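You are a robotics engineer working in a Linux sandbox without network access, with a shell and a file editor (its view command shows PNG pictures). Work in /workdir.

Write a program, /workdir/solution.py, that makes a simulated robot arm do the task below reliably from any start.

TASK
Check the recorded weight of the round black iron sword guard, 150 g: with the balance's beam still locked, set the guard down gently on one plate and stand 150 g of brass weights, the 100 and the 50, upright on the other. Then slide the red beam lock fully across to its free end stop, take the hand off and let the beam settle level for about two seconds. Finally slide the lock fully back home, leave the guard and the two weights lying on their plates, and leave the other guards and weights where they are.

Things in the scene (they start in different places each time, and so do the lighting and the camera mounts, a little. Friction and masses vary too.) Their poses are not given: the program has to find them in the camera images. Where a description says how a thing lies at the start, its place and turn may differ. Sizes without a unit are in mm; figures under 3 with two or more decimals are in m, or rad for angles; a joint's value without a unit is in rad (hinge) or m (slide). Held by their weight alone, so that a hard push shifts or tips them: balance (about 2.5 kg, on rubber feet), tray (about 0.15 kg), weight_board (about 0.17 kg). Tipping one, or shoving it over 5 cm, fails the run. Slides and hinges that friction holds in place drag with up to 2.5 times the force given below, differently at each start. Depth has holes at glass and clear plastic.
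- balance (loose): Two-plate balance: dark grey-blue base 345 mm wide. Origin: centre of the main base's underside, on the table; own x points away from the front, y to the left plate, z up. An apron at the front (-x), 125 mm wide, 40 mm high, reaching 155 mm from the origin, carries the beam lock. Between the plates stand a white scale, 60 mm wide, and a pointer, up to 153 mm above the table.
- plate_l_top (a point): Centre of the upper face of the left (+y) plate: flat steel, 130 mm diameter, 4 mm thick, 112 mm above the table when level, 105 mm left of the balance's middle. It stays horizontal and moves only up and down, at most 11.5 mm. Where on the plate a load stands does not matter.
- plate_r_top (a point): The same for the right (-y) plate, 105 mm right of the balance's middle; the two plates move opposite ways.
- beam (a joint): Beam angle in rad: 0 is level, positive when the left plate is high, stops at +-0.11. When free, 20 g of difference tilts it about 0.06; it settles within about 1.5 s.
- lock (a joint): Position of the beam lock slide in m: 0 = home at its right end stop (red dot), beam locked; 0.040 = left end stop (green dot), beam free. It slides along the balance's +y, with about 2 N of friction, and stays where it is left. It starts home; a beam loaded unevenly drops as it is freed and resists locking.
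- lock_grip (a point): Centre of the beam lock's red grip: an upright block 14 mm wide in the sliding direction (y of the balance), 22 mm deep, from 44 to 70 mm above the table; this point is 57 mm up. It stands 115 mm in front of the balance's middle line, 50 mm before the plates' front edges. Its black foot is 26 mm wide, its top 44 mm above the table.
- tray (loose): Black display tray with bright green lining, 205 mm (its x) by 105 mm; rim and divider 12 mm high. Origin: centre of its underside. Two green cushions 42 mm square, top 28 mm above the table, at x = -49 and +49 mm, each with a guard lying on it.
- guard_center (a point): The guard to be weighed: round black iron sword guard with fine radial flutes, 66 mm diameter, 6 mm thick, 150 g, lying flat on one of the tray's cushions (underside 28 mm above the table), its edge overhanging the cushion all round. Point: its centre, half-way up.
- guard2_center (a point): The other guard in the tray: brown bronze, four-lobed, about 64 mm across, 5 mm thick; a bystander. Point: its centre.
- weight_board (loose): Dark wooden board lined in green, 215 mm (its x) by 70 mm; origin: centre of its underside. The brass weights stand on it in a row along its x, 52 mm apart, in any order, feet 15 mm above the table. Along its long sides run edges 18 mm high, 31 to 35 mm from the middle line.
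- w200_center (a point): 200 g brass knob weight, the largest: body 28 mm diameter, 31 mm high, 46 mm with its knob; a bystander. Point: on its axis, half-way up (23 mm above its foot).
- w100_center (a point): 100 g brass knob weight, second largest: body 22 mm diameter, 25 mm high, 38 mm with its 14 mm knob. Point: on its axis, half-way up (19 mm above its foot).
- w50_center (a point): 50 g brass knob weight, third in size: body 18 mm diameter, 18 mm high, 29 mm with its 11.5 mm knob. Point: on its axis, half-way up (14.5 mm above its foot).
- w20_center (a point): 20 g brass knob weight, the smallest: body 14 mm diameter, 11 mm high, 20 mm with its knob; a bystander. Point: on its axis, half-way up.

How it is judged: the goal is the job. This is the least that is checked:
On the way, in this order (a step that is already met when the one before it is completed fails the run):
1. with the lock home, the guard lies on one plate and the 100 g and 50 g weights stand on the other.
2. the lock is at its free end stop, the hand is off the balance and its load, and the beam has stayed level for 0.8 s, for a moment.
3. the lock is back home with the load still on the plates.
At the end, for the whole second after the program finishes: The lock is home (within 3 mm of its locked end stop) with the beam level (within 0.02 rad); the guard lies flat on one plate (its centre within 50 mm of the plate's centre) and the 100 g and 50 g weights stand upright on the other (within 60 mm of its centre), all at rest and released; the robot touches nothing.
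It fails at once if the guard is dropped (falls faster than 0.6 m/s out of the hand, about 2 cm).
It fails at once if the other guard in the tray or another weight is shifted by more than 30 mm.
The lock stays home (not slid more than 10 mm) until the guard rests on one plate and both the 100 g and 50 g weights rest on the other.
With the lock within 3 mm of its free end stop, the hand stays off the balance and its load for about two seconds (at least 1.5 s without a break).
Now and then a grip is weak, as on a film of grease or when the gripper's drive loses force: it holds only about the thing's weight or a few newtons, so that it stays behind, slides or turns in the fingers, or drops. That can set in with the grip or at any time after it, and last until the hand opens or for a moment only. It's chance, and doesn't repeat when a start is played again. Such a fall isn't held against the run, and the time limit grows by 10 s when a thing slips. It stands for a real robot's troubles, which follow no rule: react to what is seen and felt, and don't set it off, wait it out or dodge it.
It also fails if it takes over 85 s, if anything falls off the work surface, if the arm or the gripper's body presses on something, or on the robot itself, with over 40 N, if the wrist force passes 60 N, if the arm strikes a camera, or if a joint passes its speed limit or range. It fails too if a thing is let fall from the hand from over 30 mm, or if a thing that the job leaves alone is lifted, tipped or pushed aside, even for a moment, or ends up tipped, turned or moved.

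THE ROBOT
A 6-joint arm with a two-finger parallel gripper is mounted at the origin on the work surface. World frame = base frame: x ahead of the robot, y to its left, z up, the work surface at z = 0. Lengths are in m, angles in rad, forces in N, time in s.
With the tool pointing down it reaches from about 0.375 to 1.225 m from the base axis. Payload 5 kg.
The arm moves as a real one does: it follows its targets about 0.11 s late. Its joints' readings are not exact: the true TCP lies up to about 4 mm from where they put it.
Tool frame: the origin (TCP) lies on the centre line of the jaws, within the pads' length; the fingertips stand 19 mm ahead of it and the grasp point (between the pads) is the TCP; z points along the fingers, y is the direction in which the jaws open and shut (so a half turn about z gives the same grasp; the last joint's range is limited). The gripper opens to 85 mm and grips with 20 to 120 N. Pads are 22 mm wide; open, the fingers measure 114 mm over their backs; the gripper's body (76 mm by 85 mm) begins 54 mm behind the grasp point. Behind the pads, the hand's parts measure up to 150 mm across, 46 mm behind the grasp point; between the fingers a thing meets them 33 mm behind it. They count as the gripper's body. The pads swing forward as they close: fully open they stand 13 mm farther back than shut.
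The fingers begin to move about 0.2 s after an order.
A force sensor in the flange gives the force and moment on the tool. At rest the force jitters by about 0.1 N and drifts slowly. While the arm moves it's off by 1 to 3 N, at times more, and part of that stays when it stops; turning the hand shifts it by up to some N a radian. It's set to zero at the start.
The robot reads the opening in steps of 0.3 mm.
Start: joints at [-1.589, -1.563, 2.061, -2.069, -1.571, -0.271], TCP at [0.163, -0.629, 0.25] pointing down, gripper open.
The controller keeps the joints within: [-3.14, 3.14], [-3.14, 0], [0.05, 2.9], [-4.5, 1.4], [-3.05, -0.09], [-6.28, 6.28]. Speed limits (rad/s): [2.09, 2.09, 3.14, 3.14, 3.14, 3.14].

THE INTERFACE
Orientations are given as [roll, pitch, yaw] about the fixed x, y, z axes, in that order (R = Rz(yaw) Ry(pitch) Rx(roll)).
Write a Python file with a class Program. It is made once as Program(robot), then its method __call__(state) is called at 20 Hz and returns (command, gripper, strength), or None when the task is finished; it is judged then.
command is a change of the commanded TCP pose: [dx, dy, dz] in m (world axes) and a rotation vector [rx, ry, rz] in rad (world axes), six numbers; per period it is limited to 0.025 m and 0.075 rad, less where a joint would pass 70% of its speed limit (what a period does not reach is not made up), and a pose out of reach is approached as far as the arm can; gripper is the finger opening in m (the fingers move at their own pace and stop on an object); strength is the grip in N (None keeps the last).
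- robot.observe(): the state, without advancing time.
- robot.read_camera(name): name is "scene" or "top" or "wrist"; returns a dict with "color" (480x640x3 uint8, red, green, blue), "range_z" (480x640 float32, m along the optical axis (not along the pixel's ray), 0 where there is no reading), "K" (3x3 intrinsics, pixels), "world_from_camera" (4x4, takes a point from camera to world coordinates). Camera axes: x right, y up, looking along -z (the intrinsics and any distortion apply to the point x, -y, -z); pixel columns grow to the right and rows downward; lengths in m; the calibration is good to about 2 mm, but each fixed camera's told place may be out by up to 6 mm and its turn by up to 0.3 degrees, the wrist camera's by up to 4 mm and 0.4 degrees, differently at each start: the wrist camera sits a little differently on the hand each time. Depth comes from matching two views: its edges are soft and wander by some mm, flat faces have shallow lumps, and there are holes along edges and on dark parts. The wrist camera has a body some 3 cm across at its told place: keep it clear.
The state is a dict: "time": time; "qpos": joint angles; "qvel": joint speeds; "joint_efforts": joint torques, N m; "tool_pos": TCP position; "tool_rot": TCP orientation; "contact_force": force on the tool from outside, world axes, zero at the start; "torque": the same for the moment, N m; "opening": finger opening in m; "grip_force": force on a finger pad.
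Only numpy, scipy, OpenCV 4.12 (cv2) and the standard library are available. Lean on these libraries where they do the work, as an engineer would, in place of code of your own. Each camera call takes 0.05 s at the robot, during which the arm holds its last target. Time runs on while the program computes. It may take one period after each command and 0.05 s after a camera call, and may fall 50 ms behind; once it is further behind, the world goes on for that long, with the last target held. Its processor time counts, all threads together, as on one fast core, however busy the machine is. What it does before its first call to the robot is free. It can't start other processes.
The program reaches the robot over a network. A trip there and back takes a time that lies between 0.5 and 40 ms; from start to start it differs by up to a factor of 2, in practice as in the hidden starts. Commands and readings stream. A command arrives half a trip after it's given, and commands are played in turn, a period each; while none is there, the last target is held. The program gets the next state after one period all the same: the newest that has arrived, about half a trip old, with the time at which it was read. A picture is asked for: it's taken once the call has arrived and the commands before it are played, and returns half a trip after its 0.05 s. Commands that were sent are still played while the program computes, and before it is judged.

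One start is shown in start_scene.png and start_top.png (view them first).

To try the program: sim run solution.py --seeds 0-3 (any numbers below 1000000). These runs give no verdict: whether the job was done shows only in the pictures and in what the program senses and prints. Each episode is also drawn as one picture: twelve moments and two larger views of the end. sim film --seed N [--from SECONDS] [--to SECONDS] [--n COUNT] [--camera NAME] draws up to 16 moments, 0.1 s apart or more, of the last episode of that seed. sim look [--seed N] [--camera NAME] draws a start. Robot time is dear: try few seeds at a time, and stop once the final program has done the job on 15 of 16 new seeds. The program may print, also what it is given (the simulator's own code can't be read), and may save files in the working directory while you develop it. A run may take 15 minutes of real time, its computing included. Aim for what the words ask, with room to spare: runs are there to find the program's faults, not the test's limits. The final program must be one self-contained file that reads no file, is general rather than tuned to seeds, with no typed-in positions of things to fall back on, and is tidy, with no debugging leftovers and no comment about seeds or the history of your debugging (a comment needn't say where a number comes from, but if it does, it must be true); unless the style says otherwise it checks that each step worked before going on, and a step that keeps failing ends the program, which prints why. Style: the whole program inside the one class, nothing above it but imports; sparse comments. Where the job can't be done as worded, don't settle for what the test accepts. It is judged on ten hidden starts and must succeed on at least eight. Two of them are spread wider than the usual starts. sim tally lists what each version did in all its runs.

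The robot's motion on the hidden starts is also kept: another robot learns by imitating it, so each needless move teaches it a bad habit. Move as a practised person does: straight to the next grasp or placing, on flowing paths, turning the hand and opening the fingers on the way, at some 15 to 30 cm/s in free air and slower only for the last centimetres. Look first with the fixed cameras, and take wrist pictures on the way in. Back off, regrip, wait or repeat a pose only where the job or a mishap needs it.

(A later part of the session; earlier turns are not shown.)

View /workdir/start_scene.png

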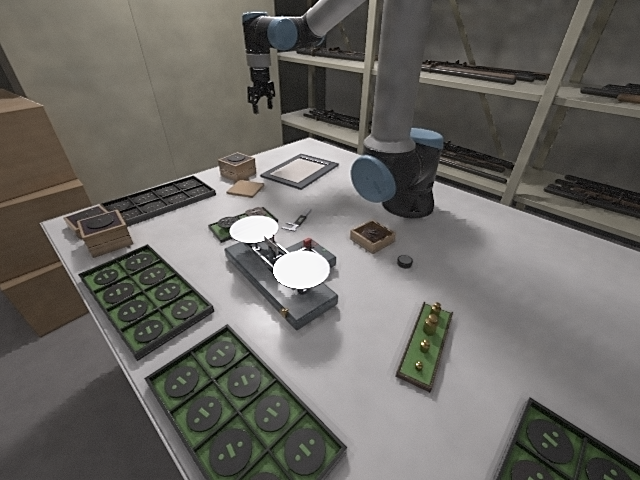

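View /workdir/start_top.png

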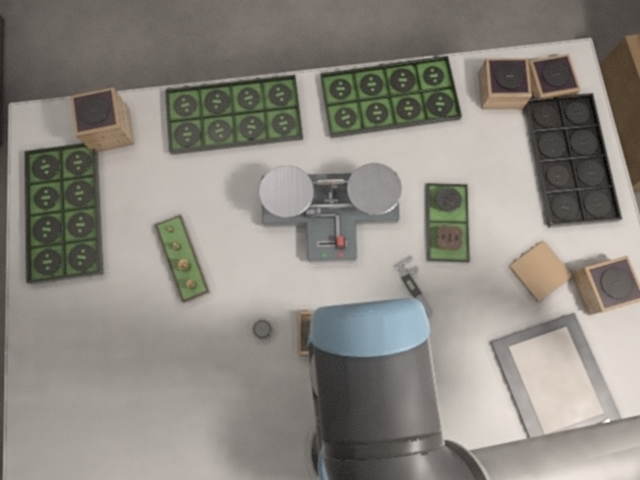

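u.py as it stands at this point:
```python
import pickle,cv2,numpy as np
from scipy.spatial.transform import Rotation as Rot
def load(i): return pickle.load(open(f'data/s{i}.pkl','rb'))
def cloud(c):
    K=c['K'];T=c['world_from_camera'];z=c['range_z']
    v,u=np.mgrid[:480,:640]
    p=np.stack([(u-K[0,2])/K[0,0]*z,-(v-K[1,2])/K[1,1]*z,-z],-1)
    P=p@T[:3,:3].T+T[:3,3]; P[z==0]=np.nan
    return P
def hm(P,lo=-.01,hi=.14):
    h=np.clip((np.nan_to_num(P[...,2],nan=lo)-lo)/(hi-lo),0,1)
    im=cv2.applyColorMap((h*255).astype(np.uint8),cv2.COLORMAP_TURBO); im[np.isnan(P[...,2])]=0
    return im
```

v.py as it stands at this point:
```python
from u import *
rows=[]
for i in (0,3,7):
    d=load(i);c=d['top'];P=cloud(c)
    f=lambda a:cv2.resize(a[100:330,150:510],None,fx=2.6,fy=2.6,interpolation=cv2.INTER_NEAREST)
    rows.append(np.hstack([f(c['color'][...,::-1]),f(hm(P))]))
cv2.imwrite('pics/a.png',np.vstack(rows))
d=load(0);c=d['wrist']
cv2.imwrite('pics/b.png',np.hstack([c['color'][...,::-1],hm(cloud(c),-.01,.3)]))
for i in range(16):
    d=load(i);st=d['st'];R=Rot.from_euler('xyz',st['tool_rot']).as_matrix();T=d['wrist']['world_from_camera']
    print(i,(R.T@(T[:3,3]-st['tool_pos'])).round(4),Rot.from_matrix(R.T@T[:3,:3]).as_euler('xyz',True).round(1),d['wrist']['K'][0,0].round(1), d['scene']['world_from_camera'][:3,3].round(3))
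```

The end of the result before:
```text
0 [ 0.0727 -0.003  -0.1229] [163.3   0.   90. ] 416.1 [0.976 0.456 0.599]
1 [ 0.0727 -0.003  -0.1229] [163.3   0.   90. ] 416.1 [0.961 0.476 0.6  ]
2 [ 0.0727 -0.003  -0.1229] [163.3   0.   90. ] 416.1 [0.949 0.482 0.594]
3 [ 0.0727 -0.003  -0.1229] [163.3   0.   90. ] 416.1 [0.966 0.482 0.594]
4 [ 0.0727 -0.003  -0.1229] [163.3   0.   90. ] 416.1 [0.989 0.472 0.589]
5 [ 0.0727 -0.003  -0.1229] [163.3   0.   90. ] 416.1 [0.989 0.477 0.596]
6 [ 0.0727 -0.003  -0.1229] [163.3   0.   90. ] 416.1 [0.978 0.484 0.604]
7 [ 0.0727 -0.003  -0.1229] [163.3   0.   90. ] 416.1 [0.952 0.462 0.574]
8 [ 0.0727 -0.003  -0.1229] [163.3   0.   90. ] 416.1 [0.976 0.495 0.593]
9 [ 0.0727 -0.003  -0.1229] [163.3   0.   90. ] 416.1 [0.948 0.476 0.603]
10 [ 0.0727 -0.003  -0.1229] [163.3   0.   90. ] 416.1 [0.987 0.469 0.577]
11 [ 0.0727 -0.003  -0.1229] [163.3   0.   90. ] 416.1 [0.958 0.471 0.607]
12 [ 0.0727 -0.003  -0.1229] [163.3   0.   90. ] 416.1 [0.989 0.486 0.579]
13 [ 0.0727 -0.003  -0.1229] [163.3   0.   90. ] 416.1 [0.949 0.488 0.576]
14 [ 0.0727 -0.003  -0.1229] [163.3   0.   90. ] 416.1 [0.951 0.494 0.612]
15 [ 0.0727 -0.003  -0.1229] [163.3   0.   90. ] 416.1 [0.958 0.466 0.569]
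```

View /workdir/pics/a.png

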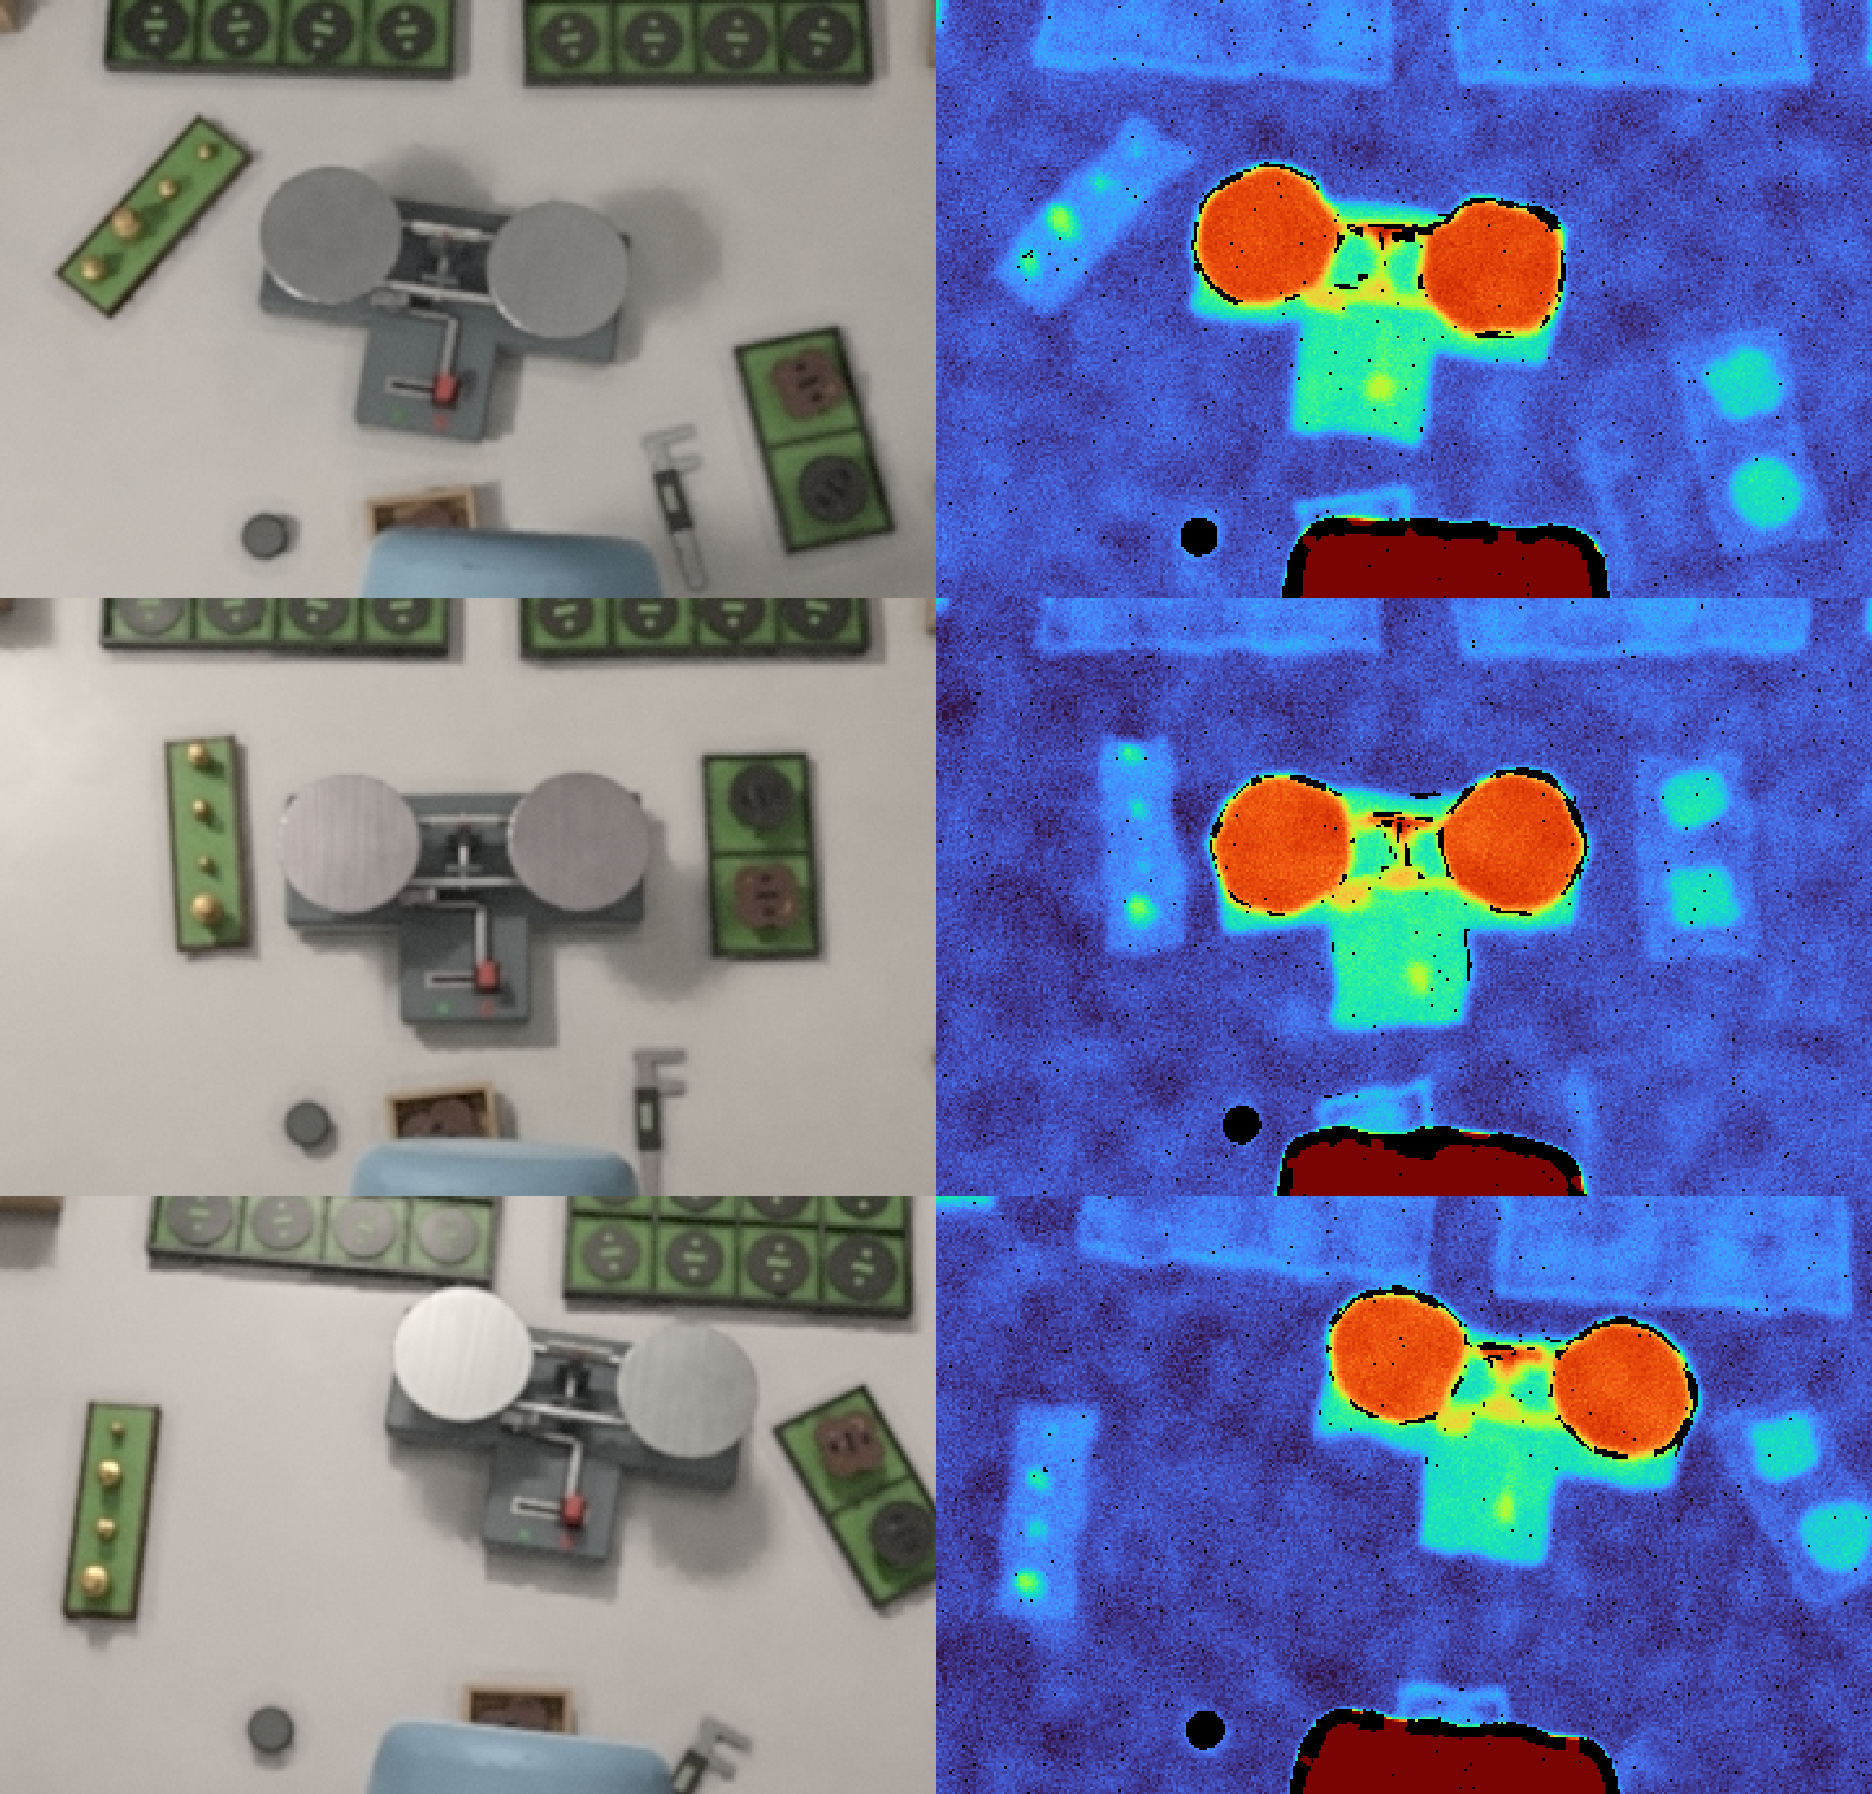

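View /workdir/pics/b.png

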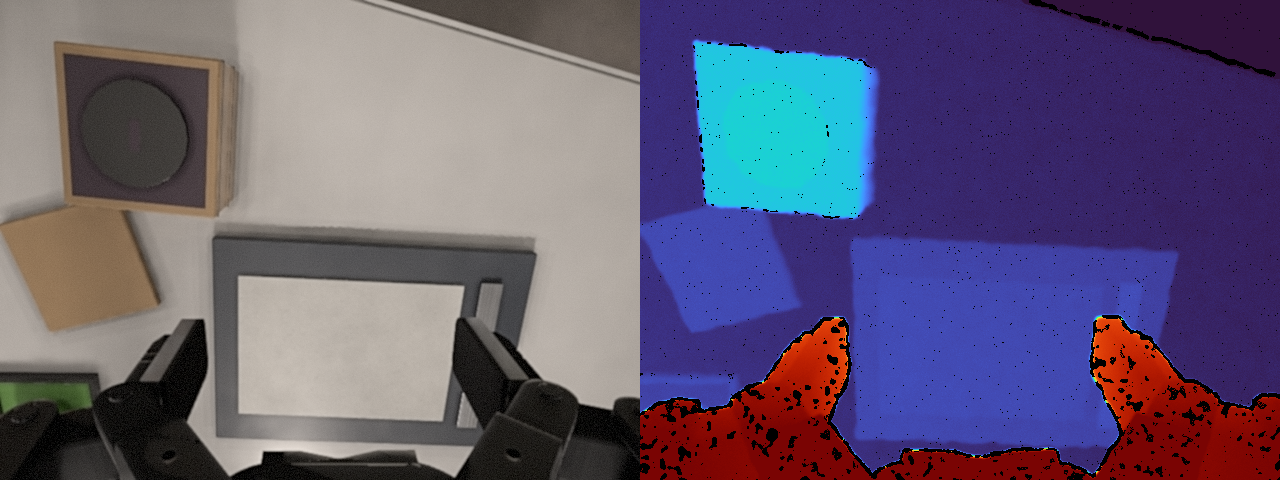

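```bash
cd /workdir; cat > v.py <<'E'
from u import *
ims=[]
for i in range(16):
    d=load(i);st=d['st'];R=Rot.from_euler('xyz',st['tool_rot']).as_matrix();c=d['wrist']
    P=cloud(c);Q=(P-st['tool_pos'])@R*1000
    out=[]
    for s in (1,-1):
        m=(Q[...,2]<30)&(Q[...,2]>-25)&(Q[...,1]*s>25)&(Q[...,1]*s<70)&(abs(Q[...,0])<25)
        q=Q[m]
        out+= [np.percentile(q[:,2],99),np.percentile(q[:,0],90),s*np.percentile(s*q[:,1],5)]
    tab=P[...,2][(abs(P[...,2])<.008)]
    print(i,np.round(out,1),st['opening'],np.median(tab).round(4))
    col=c['color'][...,::-1]
    a=np.hstack([col[290:430,130:240],col[290:430,430:540]])
    h=hm(-Q/1000,-.03,.05)
    b=np.hstack([h[290:430,130:240],h[290:430,430:540]])
    ims.append(cv2.resize(np.vstack([(255*(a/255)**.6).astype(np.uint8),b]),None,fx=2,fy=2,interpolation=0))
cv2.imwrite('pics/a.png',np.vstack([np.hstack(ims[i*4:i*4+4]) for i in range(3)]))
E
python3 v.py
```

View /workdir/pics/a.png

```text
0 [ 17.4   8.1  42.9  16.9   8.1 -41.9] 0.085408 -0.0015
1 [ 15.6   8.6  39.   12.7   8.7 -45.9] 0.085408 -0.0018
2 [ 15.1   7.6  41.7  21.3   7.9 -42.6] 0.085408 0.0005
3 [ 16.5  10.7  41.6  15.2  10.7 -43.1] 0.085408 0.0002
4 [ 18.8  11.2  41.5  20.3  10.9 -43.2] 0.085408 -0.005
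5 [ 18.8  12.7  42.6  18.7  12.9 -42.4] 0.085408 -0.0045
6 [ 13.7  10.   42.8  17.6  10.  -42.1] 0.085408 0.0
7 [ 16.   10.4  40.3  16.7  10.3 -44.5] 0.085408 -0.0007
8 [ 12.8   9.2  39.9  16.9   9.7 -44.6] 0.085408 -0.0002
9 [ 18.9  10.3  43.1  18.7  10.4 -41.7] 0.085408 0.0004
10 [ 16.6   8.1  39.1  17.7   7.9 -45.7] 0.085408 -0.0036
11 [ 15.8   6.9  42.5  17.7   6.9 -42.5] 0.085408 -0.0034
12 [ 12.7  11.7  41.1  19.8  11.9 -43.3] 0.085408 0.0019
13 [ 16.2  10.2  43.4  20.1  10.4 -41.2] 0.085408 0.0006
14 [ 15.1   8.6  42.4  17.    8.8 -42.1] 0.085408 -0.0003
15 [ 13.5  11.1  37.8  17.7  11.3 -46.5] 0.085408 0.0015
```

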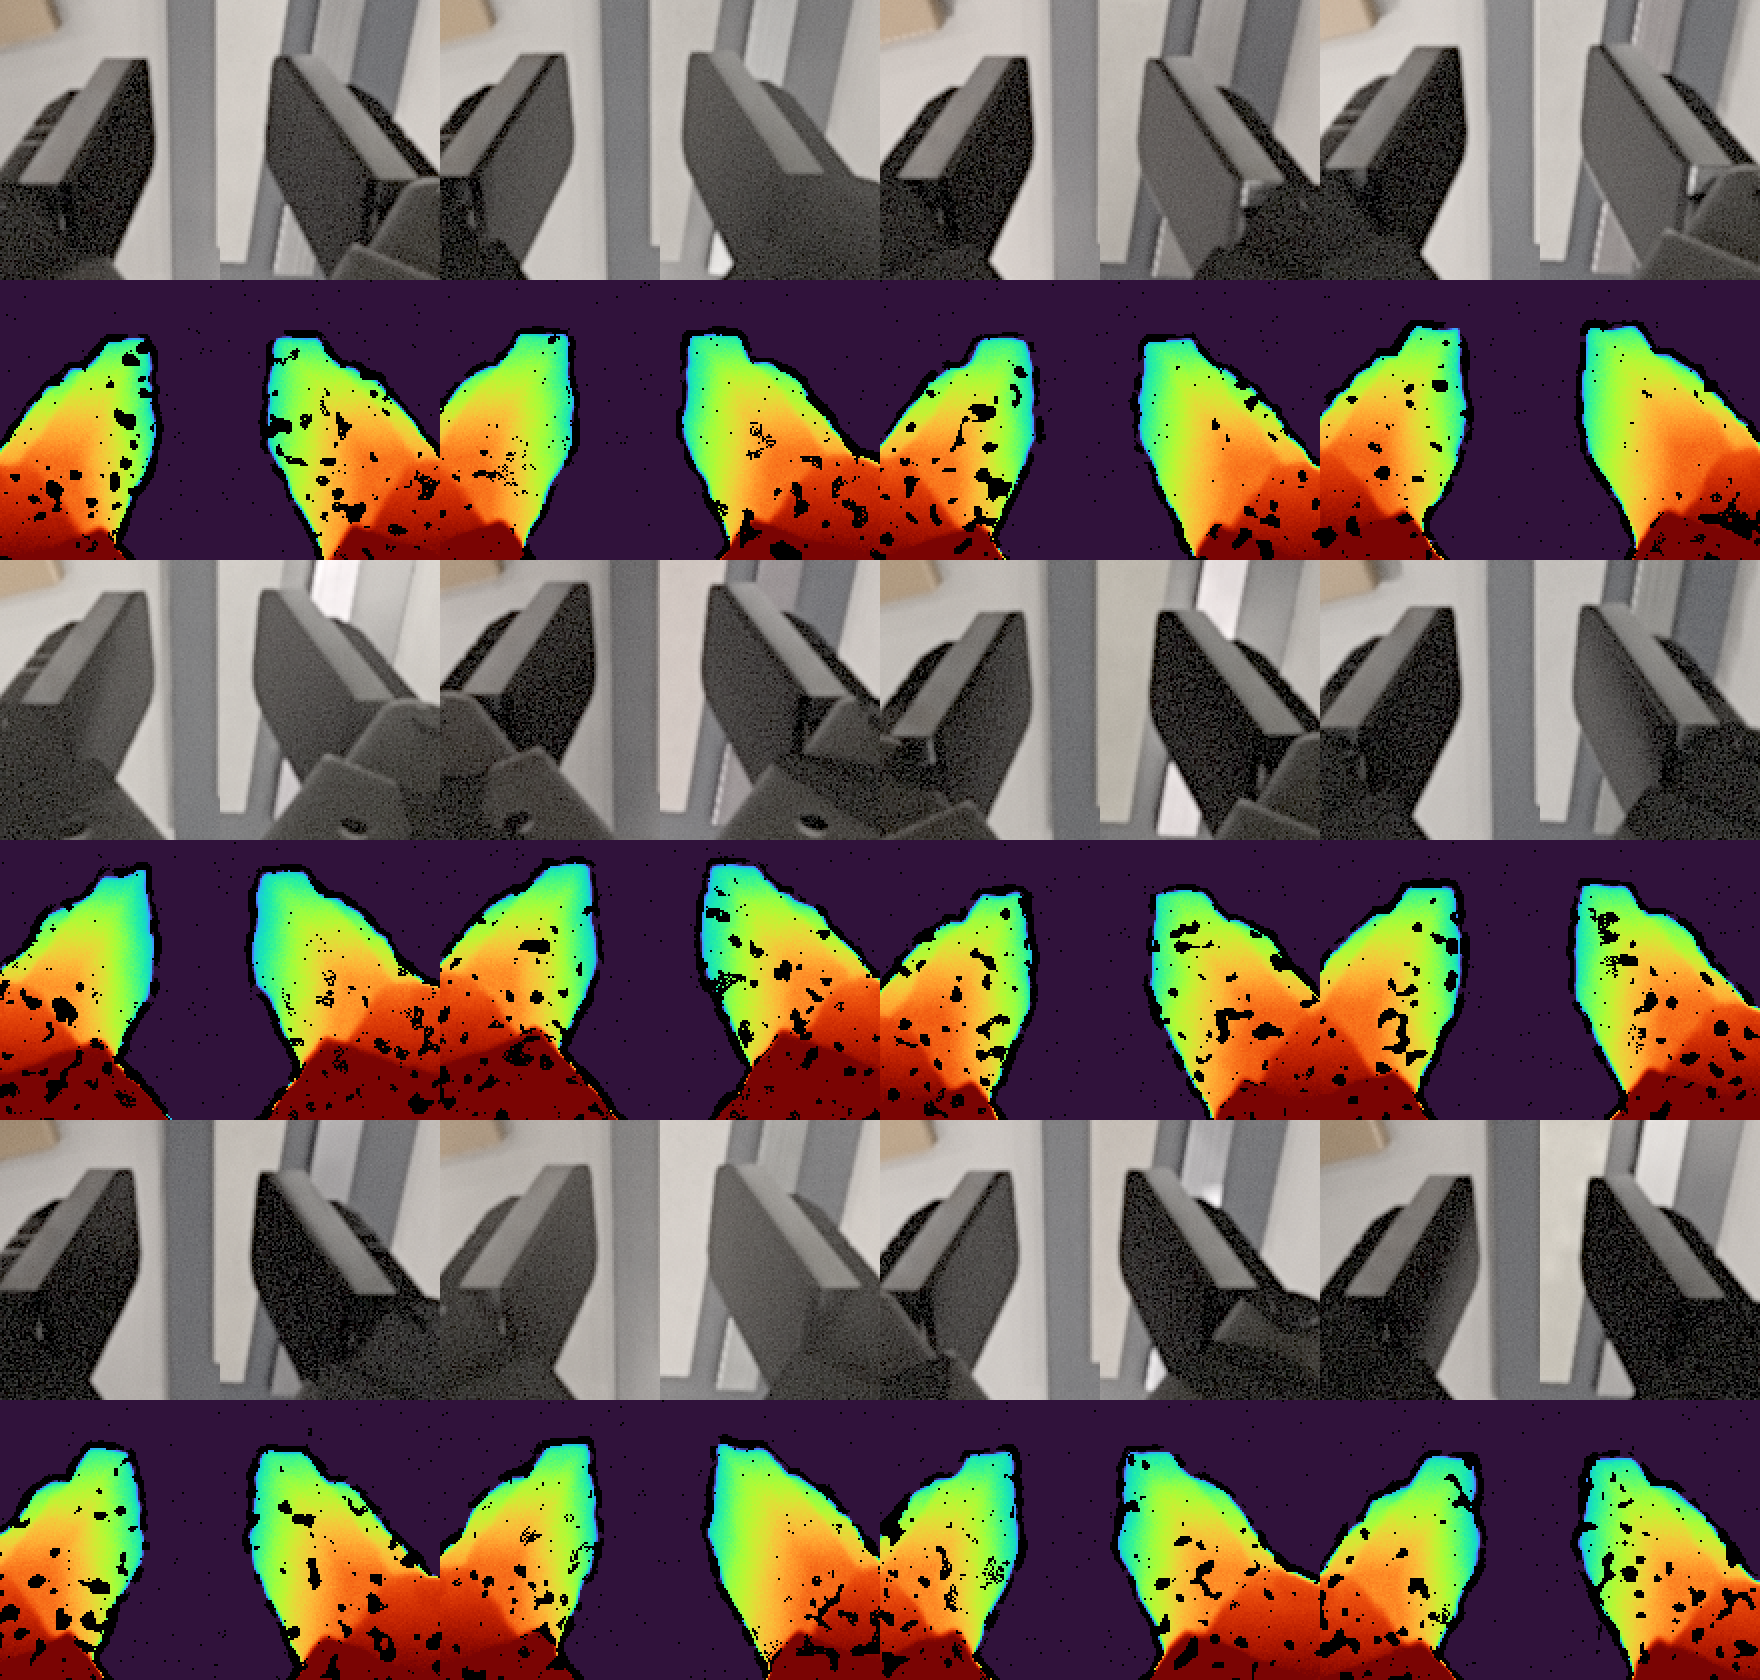

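```bash
cd /workdir; cat > v.py <<'E'
from u import *
from scipy import ndimage as ni
ims=[]
res=[]
for i in range(16):
    d=load(i);st=d['st'];R=Rot.from_euler('xyz',st['tool_rot']).as_matrix();c=d['wrist']
    P=cloud(c);Q=(P-st['tool_pos'])@R*1000
    near=(c['range_z']>0)&(c['range_z']<.19)
    solid=cv2.morphologyEx(near.astype(np.uint8),cv2.MORPH_CLOSE,np.ones((15,15)))
    core=(cv2.erode(solid,np.ones((9,9)))>0)&near
    q=Q[core]
    if i in(1,4):
        im=np.zeros((500,1800,3),np.uint8)
        col=cv2.applyColorMap(np.clip((q[:,0]+15)/50*255,0,255).astype(np.uint8)[:,None],cv2.COLORMAP_TURBO)[:,0]
        im[np.clip((q[:,2]+75)*5,0,499).astype(int),np.clip((q[:,1]+90)*5,0,899).astype(int)]=col
        im[np.clip((q[:,2]+75)*5,0,499).astype(int),np.clip((q[:,0]+30)*5+1000,0,1799).astype(int)]=col
        for z in range(-70,30,10): cv2.putText(im,str(z),(920,(z+75)*5),0,.5,(255,255,255)); im[(z+75)*5,::8]=255
        ims.append(im)
        if i==1: cv2.imwrite('pics/b.png',cv2.resize((255*(c['color'][280:,:,::-1]/255)**.5).astype(np.uint8),None,fx=3,fy=3))
cv2.imwrite('pics/a.png',np.vstack(ims))
E
python3 v.py
```

View /workdir/pics/a.png

View /workdir/pics/b.png

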